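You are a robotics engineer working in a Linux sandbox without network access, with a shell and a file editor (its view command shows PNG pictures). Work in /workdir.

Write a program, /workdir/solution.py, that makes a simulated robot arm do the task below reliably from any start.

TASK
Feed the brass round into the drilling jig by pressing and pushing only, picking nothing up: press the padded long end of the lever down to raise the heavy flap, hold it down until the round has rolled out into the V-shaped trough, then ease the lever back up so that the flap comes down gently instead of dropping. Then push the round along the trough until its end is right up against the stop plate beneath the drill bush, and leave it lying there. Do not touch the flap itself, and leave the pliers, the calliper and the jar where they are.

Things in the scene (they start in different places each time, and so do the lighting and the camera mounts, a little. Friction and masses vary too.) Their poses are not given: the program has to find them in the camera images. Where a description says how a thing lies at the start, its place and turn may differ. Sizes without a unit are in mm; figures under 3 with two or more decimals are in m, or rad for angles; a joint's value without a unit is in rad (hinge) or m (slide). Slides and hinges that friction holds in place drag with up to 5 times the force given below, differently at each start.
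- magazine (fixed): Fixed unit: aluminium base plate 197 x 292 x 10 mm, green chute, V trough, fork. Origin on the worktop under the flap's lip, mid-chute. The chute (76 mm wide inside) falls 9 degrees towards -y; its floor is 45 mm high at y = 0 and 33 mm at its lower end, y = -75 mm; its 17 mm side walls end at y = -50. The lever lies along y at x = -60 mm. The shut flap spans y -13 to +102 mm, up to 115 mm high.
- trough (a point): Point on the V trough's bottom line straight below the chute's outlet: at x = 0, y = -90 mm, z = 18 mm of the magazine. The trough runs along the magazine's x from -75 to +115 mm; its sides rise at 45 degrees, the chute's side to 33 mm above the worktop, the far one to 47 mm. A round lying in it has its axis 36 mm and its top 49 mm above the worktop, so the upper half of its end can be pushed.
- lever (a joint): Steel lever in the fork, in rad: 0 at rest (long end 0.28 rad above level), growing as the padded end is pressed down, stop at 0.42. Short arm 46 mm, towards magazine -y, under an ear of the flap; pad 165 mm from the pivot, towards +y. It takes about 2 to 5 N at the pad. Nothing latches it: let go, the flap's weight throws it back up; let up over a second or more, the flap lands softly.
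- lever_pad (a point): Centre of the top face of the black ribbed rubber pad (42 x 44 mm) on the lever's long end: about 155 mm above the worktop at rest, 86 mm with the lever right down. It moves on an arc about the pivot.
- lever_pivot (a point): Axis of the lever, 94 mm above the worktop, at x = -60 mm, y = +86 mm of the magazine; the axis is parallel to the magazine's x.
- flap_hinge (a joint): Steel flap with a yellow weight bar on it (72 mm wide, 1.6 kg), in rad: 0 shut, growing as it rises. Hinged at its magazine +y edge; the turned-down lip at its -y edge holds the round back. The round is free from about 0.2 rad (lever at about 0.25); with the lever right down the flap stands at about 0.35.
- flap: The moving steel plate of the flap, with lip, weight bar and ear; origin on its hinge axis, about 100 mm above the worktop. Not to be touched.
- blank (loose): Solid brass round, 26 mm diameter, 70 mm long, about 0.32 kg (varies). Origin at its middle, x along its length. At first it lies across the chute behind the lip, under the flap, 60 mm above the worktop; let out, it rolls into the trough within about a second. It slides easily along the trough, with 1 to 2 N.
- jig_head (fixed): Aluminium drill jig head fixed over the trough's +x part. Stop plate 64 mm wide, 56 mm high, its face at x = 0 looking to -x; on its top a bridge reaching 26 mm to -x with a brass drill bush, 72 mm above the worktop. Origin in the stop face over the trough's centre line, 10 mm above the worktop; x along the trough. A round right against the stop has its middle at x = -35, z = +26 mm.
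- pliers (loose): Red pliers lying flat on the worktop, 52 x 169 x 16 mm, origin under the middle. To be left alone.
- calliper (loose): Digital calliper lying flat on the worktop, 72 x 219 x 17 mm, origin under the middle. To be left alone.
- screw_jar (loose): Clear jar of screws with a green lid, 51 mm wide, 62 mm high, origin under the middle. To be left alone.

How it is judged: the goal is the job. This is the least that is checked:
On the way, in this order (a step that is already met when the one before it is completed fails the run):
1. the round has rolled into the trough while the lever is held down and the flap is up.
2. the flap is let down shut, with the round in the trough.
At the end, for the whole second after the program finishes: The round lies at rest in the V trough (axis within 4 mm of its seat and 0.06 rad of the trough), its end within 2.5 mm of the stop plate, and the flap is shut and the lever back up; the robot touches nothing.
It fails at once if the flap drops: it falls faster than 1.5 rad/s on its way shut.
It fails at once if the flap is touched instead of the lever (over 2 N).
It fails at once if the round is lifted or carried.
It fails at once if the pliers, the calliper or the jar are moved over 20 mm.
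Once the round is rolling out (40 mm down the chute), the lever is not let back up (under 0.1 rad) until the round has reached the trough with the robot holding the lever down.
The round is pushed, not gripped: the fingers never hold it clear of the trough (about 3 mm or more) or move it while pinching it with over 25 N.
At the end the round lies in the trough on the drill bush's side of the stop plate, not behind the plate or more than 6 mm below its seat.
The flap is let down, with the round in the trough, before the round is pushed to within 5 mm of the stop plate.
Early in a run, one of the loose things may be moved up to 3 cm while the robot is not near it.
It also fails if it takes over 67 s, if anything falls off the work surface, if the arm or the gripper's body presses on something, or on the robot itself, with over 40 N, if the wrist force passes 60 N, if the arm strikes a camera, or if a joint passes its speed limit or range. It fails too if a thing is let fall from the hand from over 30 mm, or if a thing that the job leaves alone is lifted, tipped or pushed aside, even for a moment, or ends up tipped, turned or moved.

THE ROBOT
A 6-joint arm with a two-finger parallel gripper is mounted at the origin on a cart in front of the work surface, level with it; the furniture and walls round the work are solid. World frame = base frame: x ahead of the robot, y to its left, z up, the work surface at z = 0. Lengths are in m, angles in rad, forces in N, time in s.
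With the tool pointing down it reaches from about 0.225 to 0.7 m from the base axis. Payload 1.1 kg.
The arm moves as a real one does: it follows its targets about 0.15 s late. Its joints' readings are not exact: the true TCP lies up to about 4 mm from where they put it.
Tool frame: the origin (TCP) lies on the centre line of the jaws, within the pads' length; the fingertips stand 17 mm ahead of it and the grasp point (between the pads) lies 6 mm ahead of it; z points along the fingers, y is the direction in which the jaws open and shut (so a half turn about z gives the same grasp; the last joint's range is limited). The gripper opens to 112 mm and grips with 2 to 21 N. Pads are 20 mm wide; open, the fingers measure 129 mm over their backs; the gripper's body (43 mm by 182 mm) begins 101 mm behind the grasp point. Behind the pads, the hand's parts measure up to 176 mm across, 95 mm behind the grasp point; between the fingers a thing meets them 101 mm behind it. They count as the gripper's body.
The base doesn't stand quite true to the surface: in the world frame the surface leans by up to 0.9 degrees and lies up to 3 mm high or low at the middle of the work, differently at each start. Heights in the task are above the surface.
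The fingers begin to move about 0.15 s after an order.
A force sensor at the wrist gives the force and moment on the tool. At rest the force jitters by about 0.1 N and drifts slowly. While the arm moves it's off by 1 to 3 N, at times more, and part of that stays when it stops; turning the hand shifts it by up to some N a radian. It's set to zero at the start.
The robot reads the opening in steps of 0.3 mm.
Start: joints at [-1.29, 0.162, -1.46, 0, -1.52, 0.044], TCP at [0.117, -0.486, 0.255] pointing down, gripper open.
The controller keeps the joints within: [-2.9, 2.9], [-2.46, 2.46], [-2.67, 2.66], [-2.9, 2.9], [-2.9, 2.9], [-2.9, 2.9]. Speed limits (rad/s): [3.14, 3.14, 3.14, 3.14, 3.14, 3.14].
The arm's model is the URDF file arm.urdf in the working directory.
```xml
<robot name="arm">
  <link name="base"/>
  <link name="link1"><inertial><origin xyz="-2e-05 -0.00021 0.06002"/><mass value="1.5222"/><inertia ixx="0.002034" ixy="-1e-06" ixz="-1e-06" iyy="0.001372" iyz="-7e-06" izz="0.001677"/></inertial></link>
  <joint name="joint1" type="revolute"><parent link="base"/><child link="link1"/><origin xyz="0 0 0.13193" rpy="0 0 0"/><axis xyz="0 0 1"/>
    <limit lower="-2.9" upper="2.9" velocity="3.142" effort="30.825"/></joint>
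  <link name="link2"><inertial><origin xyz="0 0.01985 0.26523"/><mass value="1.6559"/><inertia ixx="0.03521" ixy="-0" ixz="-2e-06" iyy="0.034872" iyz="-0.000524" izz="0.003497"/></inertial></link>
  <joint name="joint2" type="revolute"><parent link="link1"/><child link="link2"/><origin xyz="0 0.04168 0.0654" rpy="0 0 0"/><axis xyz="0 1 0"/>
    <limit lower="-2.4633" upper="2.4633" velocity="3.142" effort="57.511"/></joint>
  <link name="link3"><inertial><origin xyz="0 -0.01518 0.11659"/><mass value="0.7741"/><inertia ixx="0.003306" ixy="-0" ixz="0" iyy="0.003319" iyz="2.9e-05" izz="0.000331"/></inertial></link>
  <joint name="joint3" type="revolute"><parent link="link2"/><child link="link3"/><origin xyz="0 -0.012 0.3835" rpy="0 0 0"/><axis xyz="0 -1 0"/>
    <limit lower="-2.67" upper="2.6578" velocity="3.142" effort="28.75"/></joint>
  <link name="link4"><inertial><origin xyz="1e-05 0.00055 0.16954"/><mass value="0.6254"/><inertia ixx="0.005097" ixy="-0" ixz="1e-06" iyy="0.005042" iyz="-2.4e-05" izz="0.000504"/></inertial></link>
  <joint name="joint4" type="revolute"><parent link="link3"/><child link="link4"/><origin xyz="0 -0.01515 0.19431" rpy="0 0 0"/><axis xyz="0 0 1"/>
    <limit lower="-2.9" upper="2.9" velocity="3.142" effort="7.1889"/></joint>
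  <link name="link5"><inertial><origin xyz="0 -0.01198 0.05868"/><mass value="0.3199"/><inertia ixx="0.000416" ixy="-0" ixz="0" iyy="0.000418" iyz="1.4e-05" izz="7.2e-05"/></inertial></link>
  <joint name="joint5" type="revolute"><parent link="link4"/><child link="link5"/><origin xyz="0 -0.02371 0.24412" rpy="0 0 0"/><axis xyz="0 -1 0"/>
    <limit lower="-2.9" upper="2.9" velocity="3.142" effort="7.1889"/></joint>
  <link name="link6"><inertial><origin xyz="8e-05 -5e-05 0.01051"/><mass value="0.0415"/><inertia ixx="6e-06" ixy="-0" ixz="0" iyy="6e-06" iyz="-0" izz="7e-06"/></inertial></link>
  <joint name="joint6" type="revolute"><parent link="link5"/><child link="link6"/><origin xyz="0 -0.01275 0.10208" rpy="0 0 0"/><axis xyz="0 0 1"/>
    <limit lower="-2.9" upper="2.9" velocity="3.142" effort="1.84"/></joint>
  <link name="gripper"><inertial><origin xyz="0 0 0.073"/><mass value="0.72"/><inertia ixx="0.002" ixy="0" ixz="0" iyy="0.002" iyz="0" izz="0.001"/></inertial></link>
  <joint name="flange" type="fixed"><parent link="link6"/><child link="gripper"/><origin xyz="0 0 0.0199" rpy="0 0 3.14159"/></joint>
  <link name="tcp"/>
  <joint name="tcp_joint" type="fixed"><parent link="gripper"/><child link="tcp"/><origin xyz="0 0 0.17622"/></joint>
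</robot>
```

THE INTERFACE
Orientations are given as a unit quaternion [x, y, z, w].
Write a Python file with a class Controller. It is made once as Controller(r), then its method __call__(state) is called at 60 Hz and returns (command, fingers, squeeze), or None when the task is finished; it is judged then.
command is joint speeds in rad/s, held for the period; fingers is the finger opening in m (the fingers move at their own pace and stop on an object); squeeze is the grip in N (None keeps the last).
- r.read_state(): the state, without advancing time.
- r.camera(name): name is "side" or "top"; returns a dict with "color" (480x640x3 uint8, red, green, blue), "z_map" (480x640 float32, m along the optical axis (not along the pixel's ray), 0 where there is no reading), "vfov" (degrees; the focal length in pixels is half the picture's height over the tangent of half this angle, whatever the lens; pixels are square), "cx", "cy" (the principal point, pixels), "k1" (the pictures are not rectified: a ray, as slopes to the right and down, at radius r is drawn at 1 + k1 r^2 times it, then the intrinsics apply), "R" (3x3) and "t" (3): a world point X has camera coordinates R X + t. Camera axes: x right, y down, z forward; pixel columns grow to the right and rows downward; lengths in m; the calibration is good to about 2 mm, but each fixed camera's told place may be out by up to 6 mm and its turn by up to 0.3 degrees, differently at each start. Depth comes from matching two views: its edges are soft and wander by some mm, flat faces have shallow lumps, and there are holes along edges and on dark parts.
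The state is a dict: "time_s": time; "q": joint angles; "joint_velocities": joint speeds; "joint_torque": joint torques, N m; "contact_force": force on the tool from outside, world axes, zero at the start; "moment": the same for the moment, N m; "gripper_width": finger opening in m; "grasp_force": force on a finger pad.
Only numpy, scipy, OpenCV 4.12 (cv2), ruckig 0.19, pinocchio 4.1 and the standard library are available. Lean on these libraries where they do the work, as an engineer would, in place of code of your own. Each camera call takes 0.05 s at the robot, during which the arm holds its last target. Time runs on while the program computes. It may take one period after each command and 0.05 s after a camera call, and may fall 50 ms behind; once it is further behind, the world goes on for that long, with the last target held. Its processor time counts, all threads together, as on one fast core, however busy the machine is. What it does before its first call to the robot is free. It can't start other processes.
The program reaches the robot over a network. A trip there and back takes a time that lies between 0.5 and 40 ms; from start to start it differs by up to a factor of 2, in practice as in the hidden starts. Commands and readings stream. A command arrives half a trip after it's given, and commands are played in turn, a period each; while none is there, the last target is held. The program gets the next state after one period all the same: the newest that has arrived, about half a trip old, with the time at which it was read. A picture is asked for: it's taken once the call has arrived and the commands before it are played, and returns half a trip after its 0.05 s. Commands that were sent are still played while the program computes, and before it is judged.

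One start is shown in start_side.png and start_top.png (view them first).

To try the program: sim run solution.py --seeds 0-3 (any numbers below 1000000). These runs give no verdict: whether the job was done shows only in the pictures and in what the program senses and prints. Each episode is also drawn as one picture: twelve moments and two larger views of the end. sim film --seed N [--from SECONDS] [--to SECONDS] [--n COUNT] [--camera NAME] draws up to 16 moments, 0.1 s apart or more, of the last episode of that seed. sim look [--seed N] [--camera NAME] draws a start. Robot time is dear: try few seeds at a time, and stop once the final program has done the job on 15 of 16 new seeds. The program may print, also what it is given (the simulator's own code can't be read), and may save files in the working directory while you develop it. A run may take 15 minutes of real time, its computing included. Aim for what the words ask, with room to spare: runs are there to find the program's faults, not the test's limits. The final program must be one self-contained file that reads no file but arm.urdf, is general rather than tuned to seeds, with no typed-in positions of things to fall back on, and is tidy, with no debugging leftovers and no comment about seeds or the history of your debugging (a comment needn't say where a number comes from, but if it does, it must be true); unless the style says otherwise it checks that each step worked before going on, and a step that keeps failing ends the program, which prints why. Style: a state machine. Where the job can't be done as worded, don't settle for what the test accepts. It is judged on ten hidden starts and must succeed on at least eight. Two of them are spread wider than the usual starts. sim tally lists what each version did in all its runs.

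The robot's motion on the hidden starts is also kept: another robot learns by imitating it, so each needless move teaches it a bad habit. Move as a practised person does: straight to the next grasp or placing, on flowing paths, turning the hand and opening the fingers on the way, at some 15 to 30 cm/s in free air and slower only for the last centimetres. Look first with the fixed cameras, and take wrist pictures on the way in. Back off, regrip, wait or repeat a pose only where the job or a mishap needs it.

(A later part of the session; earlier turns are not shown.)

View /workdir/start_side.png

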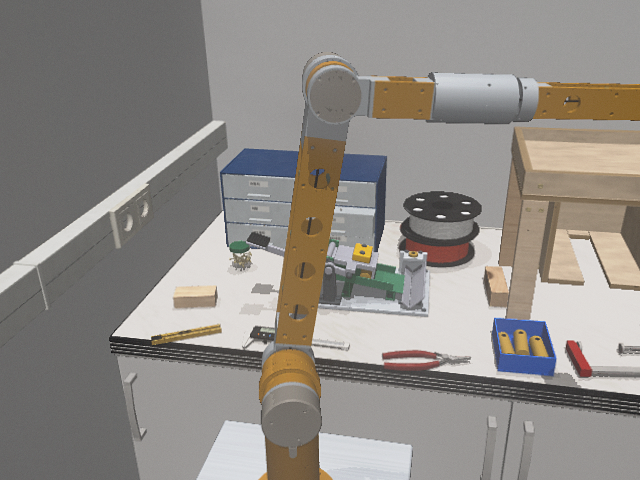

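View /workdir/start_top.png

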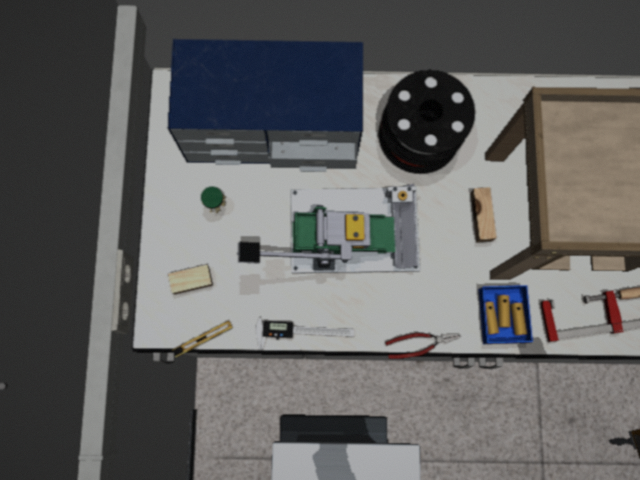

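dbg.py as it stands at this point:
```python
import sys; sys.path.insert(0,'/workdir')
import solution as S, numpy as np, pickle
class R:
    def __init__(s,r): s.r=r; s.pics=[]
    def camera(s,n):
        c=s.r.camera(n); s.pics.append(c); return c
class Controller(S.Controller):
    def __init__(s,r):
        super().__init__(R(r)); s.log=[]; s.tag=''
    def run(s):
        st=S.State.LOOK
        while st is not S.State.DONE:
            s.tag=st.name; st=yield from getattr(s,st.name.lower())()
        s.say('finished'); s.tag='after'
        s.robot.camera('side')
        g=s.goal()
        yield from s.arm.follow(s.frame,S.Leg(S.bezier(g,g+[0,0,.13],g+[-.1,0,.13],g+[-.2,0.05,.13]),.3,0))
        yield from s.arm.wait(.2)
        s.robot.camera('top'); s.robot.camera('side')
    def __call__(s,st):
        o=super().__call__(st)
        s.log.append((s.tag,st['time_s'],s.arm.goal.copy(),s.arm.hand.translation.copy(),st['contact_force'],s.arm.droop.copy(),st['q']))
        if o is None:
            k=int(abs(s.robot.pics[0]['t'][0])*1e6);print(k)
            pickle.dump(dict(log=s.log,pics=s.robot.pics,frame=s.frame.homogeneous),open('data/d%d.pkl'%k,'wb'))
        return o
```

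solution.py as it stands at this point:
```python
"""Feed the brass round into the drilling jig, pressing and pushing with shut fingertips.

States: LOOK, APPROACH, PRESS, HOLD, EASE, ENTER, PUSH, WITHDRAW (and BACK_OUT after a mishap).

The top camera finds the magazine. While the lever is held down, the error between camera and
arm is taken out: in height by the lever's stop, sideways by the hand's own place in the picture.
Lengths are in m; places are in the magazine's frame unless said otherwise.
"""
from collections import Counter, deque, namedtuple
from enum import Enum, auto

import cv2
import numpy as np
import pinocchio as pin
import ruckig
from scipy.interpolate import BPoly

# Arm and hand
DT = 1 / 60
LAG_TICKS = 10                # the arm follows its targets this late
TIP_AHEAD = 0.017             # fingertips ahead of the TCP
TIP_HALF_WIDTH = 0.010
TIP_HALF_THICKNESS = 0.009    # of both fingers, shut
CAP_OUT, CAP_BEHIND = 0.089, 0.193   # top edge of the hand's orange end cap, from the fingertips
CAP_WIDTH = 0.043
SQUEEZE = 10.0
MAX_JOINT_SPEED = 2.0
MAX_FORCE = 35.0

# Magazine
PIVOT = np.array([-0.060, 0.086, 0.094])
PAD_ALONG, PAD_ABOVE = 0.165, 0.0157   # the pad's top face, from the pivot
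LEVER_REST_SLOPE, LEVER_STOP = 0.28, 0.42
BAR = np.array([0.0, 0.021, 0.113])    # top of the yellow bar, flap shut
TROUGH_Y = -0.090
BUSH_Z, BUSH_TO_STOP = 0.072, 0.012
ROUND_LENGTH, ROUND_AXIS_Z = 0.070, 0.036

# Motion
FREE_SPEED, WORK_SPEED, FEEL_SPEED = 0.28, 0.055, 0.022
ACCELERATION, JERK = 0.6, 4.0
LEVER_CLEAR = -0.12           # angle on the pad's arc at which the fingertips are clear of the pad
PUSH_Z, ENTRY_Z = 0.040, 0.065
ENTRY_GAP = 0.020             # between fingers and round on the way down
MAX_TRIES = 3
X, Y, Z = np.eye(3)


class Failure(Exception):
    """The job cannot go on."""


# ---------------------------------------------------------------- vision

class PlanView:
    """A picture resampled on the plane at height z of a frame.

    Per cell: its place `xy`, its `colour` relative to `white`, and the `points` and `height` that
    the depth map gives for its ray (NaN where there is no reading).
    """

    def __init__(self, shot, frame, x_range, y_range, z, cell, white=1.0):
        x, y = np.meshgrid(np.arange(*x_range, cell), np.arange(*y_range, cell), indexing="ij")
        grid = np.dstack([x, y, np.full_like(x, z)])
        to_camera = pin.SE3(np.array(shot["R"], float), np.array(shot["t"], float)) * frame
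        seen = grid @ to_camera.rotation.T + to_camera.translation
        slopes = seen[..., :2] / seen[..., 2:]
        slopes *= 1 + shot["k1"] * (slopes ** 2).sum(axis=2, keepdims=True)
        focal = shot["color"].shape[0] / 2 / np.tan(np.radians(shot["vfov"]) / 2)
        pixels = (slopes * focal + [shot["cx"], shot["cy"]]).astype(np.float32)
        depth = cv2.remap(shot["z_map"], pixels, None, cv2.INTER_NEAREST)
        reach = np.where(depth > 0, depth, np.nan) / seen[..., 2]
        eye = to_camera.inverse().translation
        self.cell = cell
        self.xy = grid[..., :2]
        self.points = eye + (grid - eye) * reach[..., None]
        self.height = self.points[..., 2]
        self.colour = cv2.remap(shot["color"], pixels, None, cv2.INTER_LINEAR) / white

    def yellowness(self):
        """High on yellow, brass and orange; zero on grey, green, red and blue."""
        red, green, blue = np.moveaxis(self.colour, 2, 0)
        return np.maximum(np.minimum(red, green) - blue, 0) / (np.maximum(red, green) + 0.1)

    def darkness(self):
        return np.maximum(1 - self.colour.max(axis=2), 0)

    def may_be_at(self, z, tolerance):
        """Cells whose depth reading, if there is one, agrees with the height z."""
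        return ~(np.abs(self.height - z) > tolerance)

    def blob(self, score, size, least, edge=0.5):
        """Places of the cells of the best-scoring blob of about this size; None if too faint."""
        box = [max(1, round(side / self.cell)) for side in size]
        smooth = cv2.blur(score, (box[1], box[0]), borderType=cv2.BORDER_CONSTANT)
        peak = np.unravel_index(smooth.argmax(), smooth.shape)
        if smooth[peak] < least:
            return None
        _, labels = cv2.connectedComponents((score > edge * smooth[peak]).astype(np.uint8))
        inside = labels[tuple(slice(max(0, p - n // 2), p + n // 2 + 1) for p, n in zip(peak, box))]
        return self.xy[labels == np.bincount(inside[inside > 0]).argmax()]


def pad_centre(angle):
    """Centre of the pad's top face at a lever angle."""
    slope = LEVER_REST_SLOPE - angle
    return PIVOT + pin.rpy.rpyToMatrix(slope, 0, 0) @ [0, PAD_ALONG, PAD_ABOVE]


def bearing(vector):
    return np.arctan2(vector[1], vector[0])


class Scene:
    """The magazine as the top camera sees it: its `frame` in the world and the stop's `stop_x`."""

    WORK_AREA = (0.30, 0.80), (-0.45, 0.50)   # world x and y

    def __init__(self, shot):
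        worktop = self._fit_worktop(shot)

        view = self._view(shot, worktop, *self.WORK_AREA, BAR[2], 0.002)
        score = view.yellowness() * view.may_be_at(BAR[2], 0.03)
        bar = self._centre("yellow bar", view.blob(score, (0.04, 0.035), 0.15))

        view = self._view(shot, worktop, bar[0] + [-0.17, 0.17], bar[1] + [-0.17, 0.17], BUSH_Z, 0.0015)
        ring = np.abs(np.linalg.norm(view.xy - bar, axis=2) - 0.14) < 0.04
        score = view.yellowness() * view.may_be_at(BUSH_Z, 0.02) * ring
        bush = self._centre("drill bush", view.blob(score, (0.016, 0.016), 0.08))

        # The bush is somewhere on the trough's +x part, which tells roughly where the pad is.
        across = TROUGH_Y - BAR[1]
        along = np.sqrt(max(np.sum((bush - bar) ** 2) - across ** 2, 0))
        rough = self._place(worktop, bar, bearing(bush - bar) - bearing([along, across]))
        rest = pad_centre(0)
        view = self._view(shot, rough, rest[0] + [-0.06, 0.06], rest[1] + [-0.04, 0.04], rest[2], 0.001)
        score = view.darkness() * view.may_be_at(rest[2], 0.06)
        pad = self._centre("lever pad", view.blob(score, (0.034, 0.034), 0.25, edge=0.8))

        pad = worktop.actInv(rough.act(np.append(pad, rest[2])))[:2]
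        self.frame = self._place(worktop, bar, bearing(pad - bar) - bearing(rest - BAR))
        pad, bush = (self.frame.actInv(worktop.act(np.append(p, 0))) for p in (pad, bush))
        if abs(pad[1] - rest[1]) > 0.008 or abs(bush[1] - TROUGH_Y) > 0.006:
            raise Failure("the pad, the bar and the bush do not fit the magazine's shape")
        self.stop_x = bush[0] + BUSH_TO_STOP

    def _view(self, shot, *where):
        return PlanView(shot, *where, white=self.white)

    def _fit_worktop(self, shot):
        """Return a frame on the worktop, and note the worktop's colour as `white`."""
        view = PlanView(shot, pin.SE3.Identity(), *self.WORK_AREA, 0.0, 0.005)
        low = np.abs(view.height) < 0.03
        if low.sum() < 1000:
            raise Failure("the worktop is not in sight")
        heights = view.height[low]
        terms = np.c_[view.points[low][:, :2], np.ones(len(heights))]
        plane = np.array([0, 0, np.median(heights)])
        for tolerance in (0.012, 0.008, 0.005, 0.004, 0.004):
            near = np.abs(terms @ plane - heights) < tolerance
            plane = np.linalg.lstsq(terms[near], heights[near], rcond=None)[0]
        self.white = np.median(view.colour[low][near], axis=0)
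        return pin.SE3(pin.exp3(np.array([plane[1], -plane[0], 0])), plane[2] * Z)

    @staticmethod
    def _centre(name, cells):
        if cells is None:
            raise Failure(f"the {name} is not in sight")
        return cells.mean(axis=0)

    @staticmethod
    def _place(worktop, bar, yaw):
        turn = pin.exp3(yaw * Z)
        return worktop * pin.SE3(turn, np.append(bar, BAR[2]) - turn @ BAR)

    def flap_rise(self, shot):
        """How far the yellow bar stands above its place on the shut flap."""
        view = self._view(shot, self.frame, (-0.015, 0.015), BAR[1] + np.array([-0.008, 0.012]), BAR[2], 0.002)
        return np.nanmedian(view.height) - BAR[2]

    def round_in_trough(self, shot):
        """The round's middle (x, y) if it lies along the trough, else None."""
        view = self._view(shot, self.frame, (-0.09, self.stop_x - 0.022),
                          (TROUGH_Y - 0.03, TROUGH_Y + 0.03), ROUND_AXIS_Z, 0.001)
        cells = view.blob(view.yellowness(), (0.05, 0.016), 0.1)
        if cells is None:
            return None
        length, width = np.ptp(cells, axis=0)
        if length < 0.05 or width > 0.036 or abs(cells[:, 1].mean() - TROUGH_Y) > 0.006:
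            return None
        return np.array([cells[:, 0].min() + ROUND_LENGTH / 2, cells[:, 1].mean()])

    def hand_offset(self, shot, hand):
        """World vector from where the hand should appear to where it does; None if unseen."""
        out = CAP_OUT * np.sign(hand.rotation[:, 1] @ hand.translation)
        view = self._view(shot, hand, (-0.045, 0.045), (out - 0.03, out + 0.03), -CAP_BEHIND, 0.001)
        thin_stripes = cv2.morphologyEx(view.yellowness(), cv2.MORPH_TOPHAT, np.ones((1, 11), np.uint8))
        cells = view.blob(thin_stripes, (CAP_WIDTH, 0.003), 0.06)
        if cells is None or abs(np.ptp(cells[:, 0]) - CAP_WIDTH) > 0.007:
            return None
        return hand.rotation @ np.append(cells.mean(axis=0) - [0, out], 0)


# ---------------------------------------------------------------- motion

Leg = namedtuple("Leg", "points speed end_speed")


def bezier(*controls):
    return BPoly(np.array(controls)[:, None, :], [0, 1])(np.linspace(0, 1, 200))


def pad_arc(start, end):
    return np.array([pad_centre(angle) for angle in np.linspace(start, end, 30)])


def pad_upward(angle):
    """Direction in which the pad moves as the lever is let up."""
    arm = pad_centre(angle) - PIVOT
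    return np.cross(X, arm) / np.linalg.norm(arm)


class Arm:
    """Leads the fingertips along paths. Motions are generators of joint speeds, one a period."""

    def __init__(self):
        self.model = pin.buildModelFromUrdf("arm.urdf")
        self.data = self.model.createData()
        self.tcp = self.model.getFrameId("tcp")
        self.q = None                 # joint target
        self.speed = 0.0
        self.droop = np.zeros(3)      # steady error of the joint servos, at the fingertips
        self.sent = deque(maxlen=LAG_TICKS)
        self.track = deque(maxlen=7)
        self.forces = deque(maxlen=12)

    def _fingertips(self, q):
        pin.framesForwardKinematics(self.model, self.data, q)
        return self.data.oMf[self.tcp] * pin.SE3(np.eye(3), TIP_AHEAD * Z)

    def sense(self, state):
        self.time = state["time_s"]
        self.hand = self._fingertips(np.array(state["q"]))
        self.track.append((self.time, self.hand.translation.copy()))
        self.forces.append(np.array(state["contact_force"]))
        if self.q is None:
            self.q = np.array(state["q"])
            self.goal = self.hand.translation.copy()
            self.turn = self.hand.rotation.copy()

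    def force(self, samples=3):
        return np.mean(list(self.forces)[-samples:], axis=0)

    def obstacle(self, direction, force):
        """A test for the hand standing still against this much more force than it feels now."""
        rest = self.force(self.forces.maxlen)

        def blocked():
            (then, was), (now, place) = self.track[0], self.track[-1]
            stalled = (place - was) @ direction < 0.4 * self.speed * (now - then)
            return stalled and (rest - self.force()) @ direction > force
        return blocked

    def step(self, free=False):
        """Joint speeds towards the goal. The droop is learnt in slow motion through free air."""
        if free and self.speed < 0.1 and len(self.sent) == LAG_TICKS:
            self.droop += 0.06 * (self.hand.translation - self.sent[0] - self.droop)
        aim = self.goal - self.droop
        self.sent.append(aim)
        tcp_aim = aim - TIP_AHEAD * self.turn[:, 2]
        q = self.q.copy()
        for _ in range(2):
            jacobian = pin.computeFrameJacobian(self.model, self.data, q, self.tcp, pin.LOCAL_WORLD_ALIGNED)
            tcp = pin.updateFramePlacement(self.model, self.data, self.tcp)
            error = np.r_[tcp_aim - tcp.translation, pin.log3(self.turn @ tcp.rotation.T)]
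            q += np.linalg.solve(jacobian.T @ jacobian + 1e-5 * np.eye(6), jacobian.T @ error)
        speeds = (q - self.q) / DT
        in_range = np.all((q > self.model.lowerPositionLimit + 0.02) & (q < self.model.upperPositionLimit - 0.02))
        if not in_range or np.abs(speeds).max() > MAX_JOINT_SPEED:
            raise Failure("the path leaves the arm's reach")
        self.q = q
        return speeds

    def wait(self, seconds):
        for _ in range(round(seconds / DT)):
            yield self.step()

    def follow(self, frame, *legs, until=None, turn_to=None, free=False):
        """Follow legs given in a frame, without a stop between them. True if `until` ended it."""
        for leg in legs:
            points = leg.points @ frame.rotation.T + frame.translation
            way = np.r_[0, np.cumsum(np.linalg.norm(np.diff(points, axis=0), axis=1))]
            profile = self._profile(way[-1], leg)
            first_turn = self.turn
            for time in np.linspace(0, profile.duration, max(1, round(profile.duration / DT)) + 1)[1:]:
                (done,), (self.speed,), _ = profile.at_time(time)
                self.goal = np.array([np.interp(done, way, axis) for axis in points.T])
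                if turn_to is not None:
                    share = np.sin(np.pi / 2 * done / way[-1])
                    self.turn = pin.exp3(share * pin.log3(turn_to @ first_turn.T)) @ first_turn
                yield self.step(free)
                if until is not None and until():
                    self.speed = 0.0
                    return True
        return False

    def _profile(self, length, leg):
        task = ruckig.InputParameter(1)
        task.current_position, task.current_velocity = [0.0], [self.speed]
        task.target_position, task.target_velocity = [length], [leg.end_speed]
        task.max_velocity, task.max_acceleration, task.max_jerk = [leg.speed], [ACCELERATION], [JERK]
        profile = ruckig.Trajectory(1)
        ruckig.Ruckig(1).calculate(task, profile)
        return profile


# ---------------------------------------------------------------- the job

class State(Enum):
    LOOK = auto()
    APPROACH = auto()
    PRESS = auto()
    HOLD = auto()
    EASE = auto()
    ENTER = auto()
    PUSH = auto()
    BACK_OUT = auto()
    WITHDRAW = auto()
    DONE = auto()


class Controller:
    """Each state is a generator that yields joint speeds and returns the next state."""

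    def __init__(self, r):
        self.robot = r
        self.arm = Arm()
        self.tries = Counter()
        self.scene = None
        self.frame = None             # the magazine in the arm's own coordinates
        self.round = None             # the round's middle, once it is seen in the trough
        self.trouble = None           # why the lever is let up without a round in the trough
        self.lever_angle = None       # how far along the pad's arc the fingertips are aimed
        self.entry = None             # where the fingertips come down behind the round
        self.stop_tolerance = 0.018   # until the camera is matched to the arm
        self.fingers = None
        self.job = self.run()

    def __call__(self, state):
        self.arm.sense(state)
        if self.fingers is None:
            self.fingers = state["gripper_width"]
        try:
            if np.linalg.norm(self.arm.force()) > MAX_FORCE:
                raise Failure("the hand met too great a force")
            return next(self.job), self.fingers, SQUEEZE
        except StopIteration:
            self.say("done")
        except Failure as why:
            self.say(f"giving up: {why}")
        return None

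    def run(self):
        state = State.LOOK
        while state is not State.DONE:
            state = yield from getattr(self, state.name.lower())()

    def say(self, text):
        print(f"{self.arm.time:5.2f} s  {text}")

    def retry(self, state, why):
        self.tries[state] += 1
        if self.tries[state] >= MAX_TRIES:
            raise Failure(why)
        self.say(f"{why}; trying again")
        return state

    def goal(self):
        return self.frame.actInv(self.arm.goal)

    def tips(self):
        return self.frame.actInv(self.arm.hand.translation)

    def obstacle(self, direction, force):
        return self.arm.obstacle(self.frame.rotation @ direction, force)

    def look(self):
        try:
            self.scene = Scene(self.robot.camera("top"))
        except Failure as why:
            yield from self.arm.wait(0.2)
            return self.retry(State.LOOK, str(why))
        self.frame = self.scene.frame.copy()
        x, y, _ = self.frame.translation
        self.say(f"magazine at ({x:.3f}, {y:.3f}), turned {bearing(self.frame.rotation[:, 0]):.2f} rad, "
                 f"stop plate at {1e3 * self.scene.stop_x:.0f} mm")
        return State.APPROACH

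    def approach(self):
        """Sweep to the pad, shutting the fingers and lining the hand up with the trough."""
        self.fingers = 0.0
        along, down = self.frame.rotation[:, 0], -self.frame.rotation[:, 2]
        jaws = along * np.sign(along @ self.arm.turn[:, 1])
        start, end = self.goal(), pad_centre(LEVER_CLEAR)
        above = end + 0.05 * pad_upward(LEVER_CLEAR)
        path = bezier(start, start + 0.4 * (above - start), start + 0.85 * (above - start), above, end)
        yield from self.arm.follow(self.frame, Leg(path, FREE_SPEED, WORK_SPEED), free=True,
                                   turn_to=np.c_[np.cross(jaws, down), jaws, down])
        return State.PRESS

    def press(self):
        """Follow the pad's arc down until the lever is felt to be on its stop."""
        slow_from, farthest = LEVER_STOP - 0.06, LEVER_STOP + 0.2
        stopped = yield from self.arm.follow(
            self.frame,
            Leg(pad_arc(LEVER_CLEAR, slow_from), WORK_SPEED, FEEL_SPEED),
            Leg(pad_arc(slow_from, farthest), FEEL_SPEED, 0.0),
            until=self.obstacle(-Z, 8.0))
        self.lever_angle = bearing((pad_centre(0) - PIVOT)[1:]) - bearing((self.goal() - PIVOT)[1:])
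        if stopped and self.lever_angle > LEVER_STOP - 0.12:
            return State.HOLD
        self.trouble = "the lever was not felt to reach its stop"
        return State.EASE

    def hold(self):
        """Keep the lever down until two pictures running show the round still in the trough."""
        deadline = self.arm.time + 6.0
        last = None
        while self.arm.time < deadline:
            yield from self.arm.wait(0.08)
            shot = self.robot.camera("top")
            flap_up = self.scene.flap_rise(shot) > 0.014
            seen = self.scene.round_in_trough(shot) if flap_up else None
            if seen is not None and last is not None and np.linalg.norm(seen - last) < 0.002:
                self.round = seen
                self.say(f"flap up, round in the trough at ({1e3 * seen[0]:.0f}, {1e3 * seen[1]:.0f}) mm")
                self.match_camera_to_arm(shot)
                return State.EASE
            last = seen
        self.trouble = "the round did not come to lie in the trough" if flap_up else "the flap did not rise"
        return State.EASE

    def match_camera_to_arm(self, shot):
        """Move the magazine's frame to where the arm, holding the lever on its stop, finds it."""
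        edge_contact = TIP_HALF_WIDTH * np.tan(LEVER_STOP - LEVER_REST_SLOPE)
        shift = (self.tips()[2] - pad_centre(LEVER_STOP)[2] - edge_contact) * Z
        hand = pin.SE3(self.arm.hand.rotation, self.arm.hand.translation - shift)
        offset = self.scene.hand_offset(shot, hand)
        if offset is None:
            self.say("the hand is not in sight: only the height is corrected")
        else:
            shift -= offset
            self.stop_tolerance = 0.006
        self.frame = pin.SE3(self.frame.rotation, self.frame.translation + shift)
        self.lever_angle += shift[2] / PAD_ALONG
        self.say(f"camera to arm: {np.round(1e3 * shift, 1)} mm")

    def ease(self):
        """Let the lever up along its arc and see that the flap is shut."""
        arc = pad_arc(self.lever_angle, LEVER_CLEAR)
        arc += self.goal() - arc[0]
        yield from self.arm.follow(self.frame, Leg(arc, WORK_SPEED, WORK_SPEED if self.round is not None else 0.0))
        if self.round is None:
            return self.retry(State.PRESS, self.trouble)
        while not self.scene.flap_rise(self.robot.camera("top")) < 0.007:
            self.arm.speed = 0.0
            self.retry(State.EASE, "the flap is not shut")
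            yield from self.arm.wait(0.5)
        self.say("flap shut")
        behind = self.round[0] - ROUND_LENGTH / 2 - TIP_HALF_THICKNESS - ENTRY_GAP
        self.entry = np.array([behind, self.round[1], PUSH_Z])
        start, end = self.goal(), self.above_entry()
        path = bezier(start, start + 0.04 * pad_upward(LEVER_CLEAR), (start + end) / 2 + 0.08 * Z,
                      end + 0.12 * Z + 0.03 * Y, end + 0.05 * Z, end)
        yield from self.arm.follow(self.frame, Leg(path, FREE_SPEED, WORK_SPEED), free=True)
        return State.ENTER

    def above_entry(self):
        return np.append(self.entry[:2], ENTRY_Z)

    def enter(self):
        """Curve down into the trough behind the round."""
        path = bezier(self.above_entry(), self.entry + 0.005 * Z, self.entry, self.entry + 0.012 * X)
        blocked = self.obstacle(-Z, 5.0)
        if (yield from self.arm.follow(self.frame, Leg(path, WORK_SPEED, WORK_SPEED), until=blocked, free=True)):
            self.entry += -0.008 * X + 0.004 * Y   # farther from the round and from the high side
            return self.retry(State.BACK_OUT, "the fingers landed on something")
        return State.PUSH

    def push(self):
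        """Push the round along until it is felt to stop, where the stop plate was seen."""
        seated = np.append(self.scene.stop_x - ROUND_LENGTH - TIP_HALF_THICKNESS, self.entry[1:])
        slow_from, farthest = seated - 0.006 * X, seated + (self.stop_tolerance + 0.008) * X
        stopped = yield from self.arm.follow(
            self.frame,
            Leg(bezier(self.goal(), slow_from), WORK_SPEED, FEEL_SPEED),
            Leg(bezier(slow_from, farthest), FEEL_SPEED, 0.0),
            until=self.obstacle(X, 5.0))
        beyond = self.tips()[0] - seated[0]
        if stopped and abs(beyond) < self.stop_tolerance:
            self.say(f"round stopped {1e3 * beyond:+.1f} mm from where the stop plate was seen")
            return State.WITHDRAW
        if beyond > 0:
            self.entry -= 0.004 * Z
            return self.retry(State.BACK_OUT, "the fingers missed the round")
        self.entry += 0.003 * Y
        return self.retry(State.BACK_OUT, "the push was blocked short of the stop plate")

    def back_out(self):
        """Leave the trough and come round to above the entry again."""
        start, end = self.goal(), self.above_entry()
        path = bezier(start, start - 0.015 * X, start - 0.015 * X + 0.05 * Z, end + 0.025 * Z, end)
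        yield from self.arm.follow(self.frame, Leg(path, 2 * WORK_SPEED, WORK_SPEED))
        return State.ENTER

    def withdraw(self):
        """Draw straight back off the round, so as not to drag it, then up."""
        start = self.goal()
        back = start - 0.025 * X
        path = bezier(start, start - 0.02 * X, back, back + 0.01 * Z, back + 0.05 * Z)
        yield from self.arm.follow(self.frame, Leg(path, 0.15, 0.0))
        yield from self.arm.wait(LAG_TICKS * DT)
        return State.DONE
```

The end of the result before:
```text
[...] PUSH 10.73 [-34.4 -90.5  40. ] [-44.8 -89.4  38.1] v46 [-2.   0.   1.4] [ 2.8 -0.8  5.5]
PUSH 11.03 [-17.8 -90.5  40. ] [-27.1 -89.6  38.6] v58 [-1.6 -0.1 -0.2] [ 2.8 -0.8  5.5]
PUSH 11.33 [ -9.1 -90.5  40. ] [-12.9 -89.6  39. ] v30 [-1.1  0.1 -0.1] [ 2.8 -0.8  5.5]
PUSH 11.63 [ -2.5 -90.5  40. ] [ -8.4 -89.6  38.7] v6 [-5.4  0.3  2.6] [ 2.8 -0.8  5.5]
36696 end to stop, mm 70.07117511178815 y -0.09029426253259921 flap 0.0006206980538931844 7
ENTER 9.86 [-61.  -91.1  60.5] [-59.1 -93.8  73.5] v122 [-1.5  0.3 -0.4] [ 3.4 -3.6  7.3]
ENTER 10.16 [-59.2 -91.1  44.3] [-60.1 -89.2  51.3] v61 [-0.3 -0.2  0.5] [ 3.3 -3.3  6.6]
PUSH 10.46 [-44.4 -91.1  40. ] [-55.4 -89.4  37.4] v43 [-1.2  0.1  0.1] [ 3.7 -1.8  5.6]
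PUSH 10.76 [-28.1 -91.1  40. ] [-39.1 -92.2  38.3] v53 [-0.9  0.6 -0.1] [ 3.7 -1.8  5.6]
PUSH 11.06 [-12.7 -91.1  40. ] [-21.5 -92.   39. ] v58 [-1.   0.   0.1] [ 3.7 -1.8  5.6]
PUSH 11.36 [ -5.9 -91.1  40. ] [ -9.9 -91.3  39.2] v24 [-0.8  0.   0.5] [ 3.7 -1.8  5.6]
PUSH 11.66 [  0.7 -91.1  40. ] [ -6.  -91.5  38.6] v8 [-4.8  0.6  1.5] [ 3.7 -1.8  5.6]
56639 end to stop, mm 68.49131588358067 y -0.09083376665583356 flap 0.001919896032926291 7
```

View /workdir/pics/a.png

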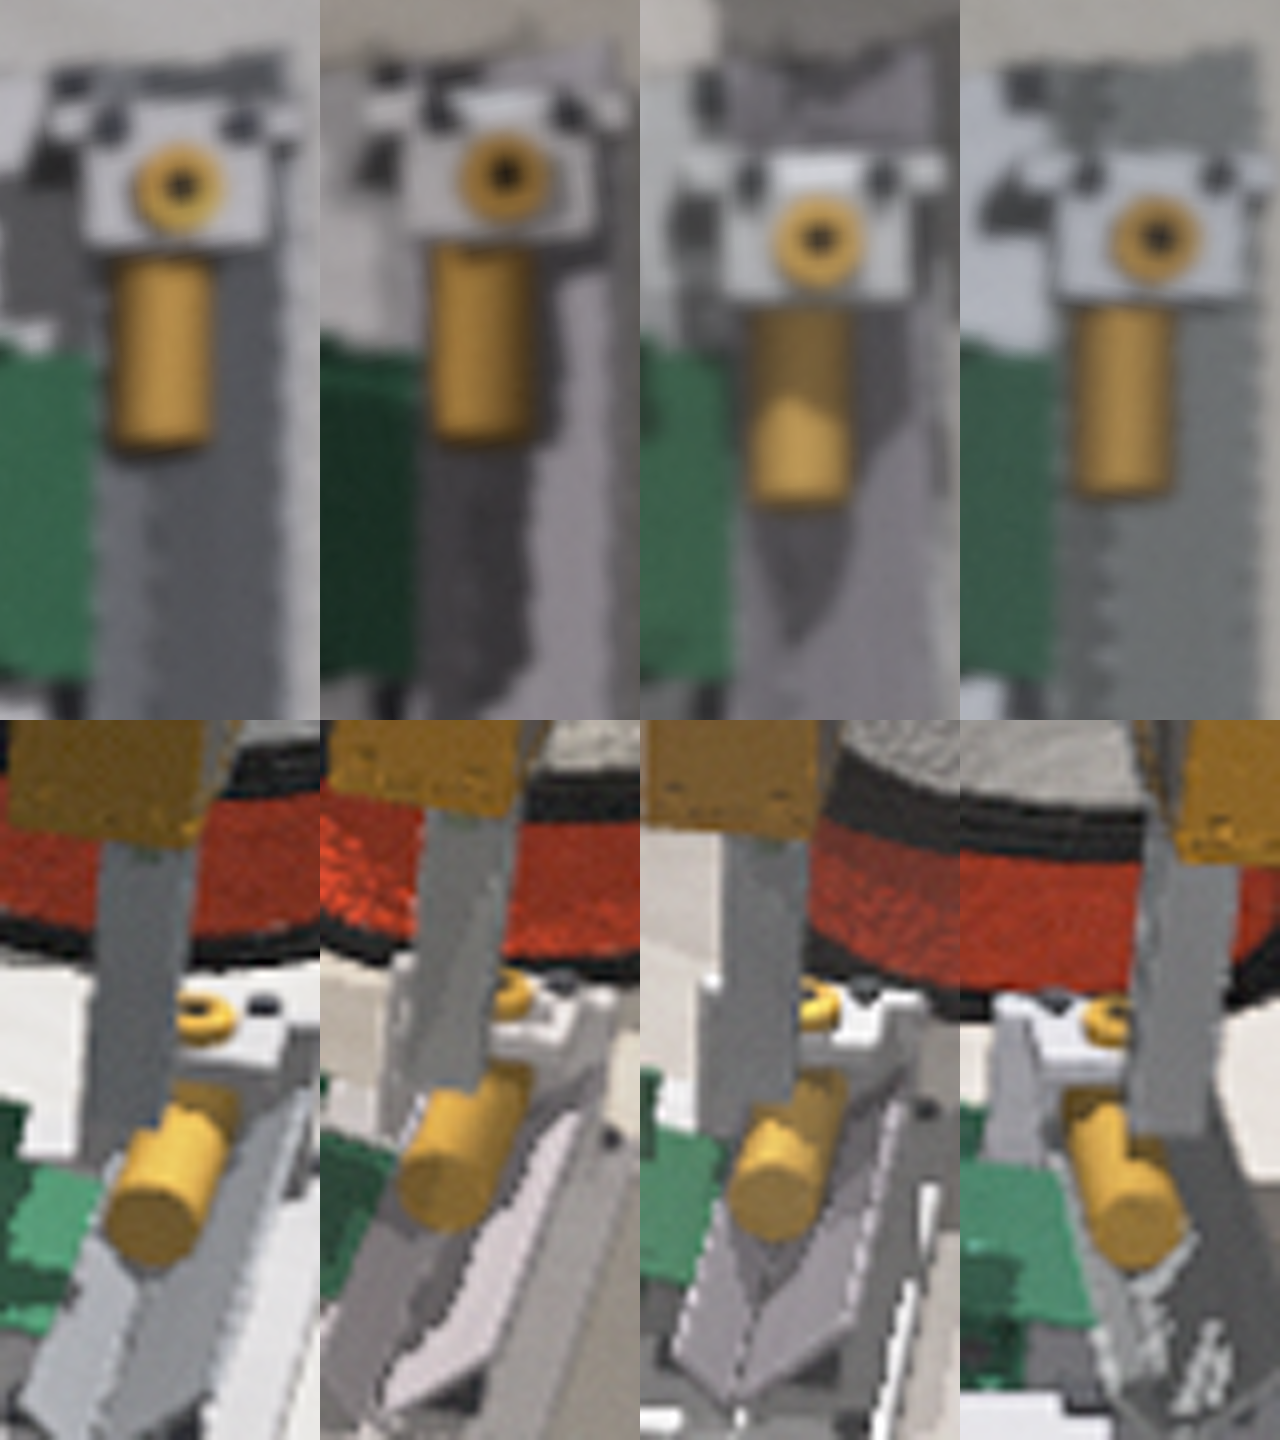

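```bash
cd /workdir; python3 - <<'E'
s=open('solution.py').read()
s=s.replace("PUSH_Z, ENTRY_Z = 0.040","PUSH_Z, ENTRY_Z = 0.041")
s=s.replace('''        self.stop_tolerance = 0.018 ''','''        self.way_out = None           # away from whatever the fingers last ran into
        self.stop_tolerance = 0.018 ''')
s=s.replace('''            return self.retry(State.BACK_OUT, "the fingers landed''','''            self.way_out = Z
            return self.retry(State.BACK_OUT, "the fingers landed''')
s=s.replace('''        if beyond > 0:
''','''        self.way_out = -X
        if beyond > 0:
''')
s=s.replace('''        path = bezier(start, start - 0.015 * X, start - 0.015 * X + 0.05 * Z, end + 0.025 * Z, end)
''','''        clear = start + 0.015 * self.way_out
        path = bezier(start, clear, clear + 0.05 * Z, end + 0.025 * Z, end)
''')
open('solution.py','w').write(s)
E
cat > fault.py <<'E'
import sys; sys.path.insert(0,'/workdir')
import dbg, solution as S, numpy as np
class Controller(dbg.Controller):
    n=0
    def match_camera_to_arm(s,shot):
        super().match_camera_to_arm(shot)
        k=int(abs(s.robot.pics[0]['t'][0])*1e6)
        if k==27599: s.round=s.round+[.026,0]; s.say('FAULT round +26 x')
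        if k==36696: s.round=s.round+[0,-.016]; s.say('FAULT 16 mm to high side')
        if k==56639: s.frame.translation=s.frame.translation+[0,0,.012]; s.lever_angle+=.012/.165; s.say('FAULT 12 mm high')
E
sim run fault.py --seeds 23,25,35
cat > k.py <<'E'
import solution as S, numpy as np, pinocchio as pin, itertools
for x,y,yaw in itertools.product((.46,.64),(-.16,.15),(-.4,.4)):
    A=S.Arm();q0=np.array([-1.29,.162,-1.46,0,-1.52,.044]);A.sense(dict(time_s=0,q=q0,contact_force=np.zeros(3)))
    c=S.Controller(None);c.arm=A;c.frame=pin.SE3(pin.exp3(yaw*S.Z),np.array([x,y,0]));m=0;Q=[]
    def go(g):
        global m
        for v in g: m=max(m,abs(v).max());Q.append(A.q);A.sense(dict(time_s=0,q=A.q,contact_force=np.zeros(3)));A.sent.clear()
    try:
        go(c.approach());go(A.follow(c.frame,S.Leg(S.pad_arc(-.12,.45),.055,0)));c.lever_angle=.45;c.round=np.array([0,-.09])
        c.scene=type('s',(),dict(flap_rise=lambda s,a:0))();c.robot=type('r',(),dict(camera=lambda s,a:0))();c.say=lambda t:0
        go(c.ease());go(c.enter());go(A.follow(c.frame,S.Leg(S.bezier(c.goal(),np.array([.03,-.09,.041])),.055,0)));go(c.withdraw());r='ok'
    except S.Failure as e:r=e
    print(x,y,yaw,r,round(m,2),'pad r',np.linalg.norm(c.frame.act(S.pad_centre(0))[:2]).round(3),np.min(Q,0).round(1),np.max(Q,0).round(1))
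E
python3 k.py
```

```text
seed 23: ran (17.25 s)
  peaks (forces smoothed over 0.04 s; joint_speed as a share of its limit): {'wrist_N': 19.75, 'joint_speed': 0.3}
  printed:
     0.00 s  magazine at (0.565, -0.077), turned -0.15 rad, stop plate at 87 mm
     5.88 s  flap up, round in the trough at (2, -91) mm
     5.88 s  camera to arm: [-1.4 -0.7  2.3] mm
     5.88 s  FAULT round +26 x
     7.87 s  flap shut
    10.22 s  the fingers landed on something; trying again
    12.93 s  round stopped +1.0 mm from where the stop plate was seen
    13.97 s  finished
    15.83 s  done
    27599
seed 25: ran (15.92 s)
  peaks (forces smoothed over 0.04 s; joint_speed as a share of its limit): {'wrist_N': 15.42, 'joint_speed': 0.29}
  printed:
     0.00 s  magazine at (0.578, -0.017), turned -0.05 rad, stop plate at 73 mm
     5.97 s  flap up, round in the trough at (0, -90) mm
     5.97 s  camera to arm: [ 6.2 -0.6  5.3] mm
     5.97 s  FAULT 16 mm to high side
     7.96 s  flap shut
    11.62 s  round stopped -2.1 mm from where the stop plate was seen
    12.65 s  finished
    14.51 s  done
    36696
seed 35: ran (19.72 s)
  peaks (forces smoothed over 0.04 s; joint_speed as a share of its limit): {'wrist_N': 18.8, 'joint_speed': 0.26}
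  printed:
     0.00 s  magazine at (0.561, -0.119), turned 0.16 rad, stop plate at 74 mm
     5.94 s  flap up, round in the trough at (3, -91) mm
     5.94 s  camera to arm: [ 2.9 -1.8 -7.5] mm
     5.94 s  FAULT 12 mm high
     8.12 s  flap shut
    12.32 s  the fingers missed the round; trying again
    15.39 s  round stopped -1.0 mm from where the stop plate was seen
    16.43 s  finished
    18.29 s  done
    56639
seed 23 drawn, picture: /workdir/pics/film_40_23.png
seed 25 drawn, picture: /workdir/pics/film_40_25.png
seed 35 drawn, picture: /workdir/pics/film_40_35.png
3 run
0.46 -0.16 -0.4 ok 1.07 pad r 0.505 [-1.3 -0.2 -2.  -0.  -1.5  0. ] [ 0.2  0.3 -1.5  0.  -1.   2.2]
0.46 -0.16 0.4 ok 0.95 pad r 0.313 [-1.3 -0.4 -2.2 -0.  -1.5  0. ] [ 0.2  0.5 -1.5  0.  -1.1  1.4]
0.46 0.15 -0.4 ok 1.17 pad r 0.636 [-1.3 -0.4 -2.1 -0.  -1.5  0. ] [ 0.7  0.6 -1.1  0.  -1.   2.7]
0.46 0.15 0.4 ok 1.2 pad r 0.467 [-1.3 -0.6 -2.1 -0.  -1.6  0. ] [ 0.9  0.4 -1.5  0.  -1.   2.1]
0.64 -0.16 -0.4 ok 0.97 pad r 0.684 [-1.3 -0.  -1.7 -0.  -1.6  0. ] [ 0.2  0.7 -0.9  0.  -1.2  2.1]
0.64 -0.16 0.4 ok 0.72 pad r 0.493 [-1.3 -0.1 -1.8 -0.  -1.5  0. ] [ 0.1  0.9 -0.8  0.  -1.2  1.3]
0.64 0.15 -0.4 the path leaves the arm's reach 1.99 pad r 0.785 [-1.3 -0.2 -1.8  0.  -1.8  0. ] [ 0.5  1.  -0.4  0.  -1.5  2.5]
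0.64 0.15 0.4 ok 0.89 pad r 0.602 [-1.3 -0.3 -1.9 -0.  -1.5  0. ] [ 0.7  0.8 -1.   0.  -1.2  1.8]
```

```bash
cd /workdir; python3 - <<'E'
s=open('solution.py').read()
s=s.replace("States: LOOK, APPROACH, PRESS, HOLD, EASE, ENTER, PUSH, WITHDRAW (and BACK_OUT after a mishap).","States: LOOK, APPROACH, PRESS, HOLD, EASE, CROSS, ENTER, PUSH, WITHDRAW; BACK_OUT after a mishap.")
s=s.replace("    EASE = auto()\n","    EASE = auto()\n    CROSS = auto()\n")
s=s.replace('''        self.say("flap shut")
''','''        self.say("flap shut")
        return State.CROSS

    def cross(self):
        """Arch over the lever and the flap to above the trough, behind the round."""
''')
s=s.replace('''        yield from self.arm.follow(self.frame, Leg(arc, WORK_SPEED, WORK_SPEED if self.round is not None else 0.0))
''','''        end_speed = 0.0 if self.round is None else WORK_SPEED
        yield from self.arm.follow(self.frame, Leg(arc, WORK_SPEED, end_speed))
''')
s=s.replace('''    def above_entry(self):
        return np.append(self.entry[:2], ENTRY_Z)

''','')
s=s.replace('''    def obstacle(self, direction, force):
        return self.arm.obstacle''','''    def above_entry(self):
        return np.append(self.entry[:2], ENTRY_Z)

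    def obstacle(self, direction, force):
        return self.arm.obstacle''')
open('solution.py','w').write(s)
E
sim run solution.py --seeds 1000-1007
```

```text
seed 1000: ran (14.17 s)
  peaks (forces smoothed over 0.04 s; joint_speed as a share of its limit): {'wrist_N': 15.29, 'joint_speed': 0.32}
  printed:
     0.00 s  magazine at (0.516, -0.031), turned -0.11 rad, stop plate at 84 mm
     5.98 s  flap up, round in the trough at (2, -91) mm
     5.98 s  camera to arm: [-2.2 -2.7 -3.6] mm
     7.88 s  flap shut
    11.83 s  round stopped -0.6 mm from where the stop plate was seen
    12.87 s  done
seed 1001: ran (13.97 s)
  peaks (forces smoothed over 0.04 s; joint_speed as a share of its limit): {'wrist_N': 17.92, 'joint_speed': 0.28}
  printed:
     0.00 s  magazine at (0.537, -0.033), turned 0.12 rad, stop plate at 74 mm
     5.84 s  flap up, round in the trough at (0, -90) mm
     5.84 s  camera to arm: [0.1 5.5 0.4] mm
     7.78 s  flap shut
    11.62 s  round stopped +0.9 mm from where the stop plate was seen
    12.66 s  done
seed 1002: ran (14.15 s)
  peaks (forces smoothed over 0.04 s; joint_speed as a share of its limit): {'wrist_N': 17.74, 'joint_speed': 0.3}
  printed:
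     0.00 s  magazine at (0.534, -0.082), turned -0.04 rad, stop plate at 79 mm
     6.01 s  flap up, round in the trough at (2, -91) mm
     6.01 s  camera to arm: [-1.8  3.2 -3.7] mm
     7.99 s  flap shut
    11.81 s  round stopped -1.6 mm from where the stop plate was seen
    12.84 s  done
seed 1003: ran (14.15 s)
  peaks (forces smoothed over 0.04 s; joint_speed as a share of its limit): {'wrist_N': 14.55, 'joint_speed': 0.29}
  printed:
     0.00 s  magazine at (0.545, -0.009), turned 0.06 rad, stop plate at 90 mm
     5.91 s  flap up, round in the trough at (5, -90) mm
     5.91 s  camera to arm: [-0.5 -4.4 -3.4] mm
     7.78 s  flap shut
    11.81 s  round stopped -0.0 mm from where the stop plate was seen
    12.84 s  done
seed 1004: ran (14.29 s)
  peaks (forces smoothed over 0.04 s; joint_speed as a share of its limit): {'wrist_N': 15.54, 'joint_speed': 0.28}
  printed:
     0.00 s  magazine at (0.604, -0.046), turned -0.05 rad, stop plate at 86 mm
     5.90 s  flap up, round in the trough at (0, -92) mm
     5.90 s  camera to arm: [2.2 5.4 4. ] mm
     7.88 s  flap shut
    11.95 s  round stopped +1.2 mm from where the stop plate was seen
    12.98 s  done
seed 1005: ran (14.26 s)
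  peaks (forces smoothed over 0.04 s; joint_speed as a share of its limit): {'wrist_N': 17.4, 'joint_speed': 0.31}
  printed:
     0.00 s  magazine at (0.527, 0.031), turned 0.05 rad, stop plate at 90 mm
     5.88 s  flap up, round in the trough at (2, -90) mm
     5.88 s  camera to arm: [5.  5.2 2.5] mm
     7.81 s  flap shut
    11.92 s  round stopped +0.8 mm from where the stop plate was seen
    12.95 s  done
seed 1006: ran (14.71 s)
  peaks (forces smoothed over 0.04 s; joint_speed as a share of its limit): {'wrist_N': 14.91, 'joint_speed': 0.29}
  printed:
     0.00 s  magazine at (0.608, 0.022), turned -0.09 rad, stop plate at 90 mm
     6.45 s  flap up, round in the trough at (2, -90) mm
     6.45 s  camera to arm: [ 3.5 -3.1 -5.2] mm
     8.39 s  flap shut
    12.37 s  round stopped -1.8 mm from where the stop plate was seen
    13.40 s  done
seed 1007: ran (14.08 s)
  peaks (forces smoothed over 0.04 s; joint_speed as a share of its limit): {'wrist_N': 14.57, 'joint_speed': 0.3}
  printed:
     0.00 s  magazine at (0.562, -0.021), turned -0.11 rad, stop plate at 86 mm
     5.86 s  flap up, round in the trough at (2, -91) mm
     5.86 s  camera to arm: [ 1.6 -0.4  3.1] mm
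     7.78 s  flap shut
    11.74 s  round stopped -0.8 mm from where the stop plate was seen
    12.78 s  done
seed 1000 drawn, picture: /workdir/pics/film_48_1000.png
seed 1001 drawn, picture: /workdir/pics/film_48_1001.png
seed 1002 drawn, picture: /workdir/pics/film_48_1002.png
seed 1003 drawn, picture: /workdir/pics/film_48_1003.png
seed 1004 drawn, picture: /workdir/pics/film_48_1004.png
seed 1005 drawn, picture: /workdir/pics/film_48_1005.png
seed 1006 drawn, picture: /workdir/pics/film_48_1006.png
seed 1007 drawn, picture: /workdir/pics/film_48_1007.png
8 run
```

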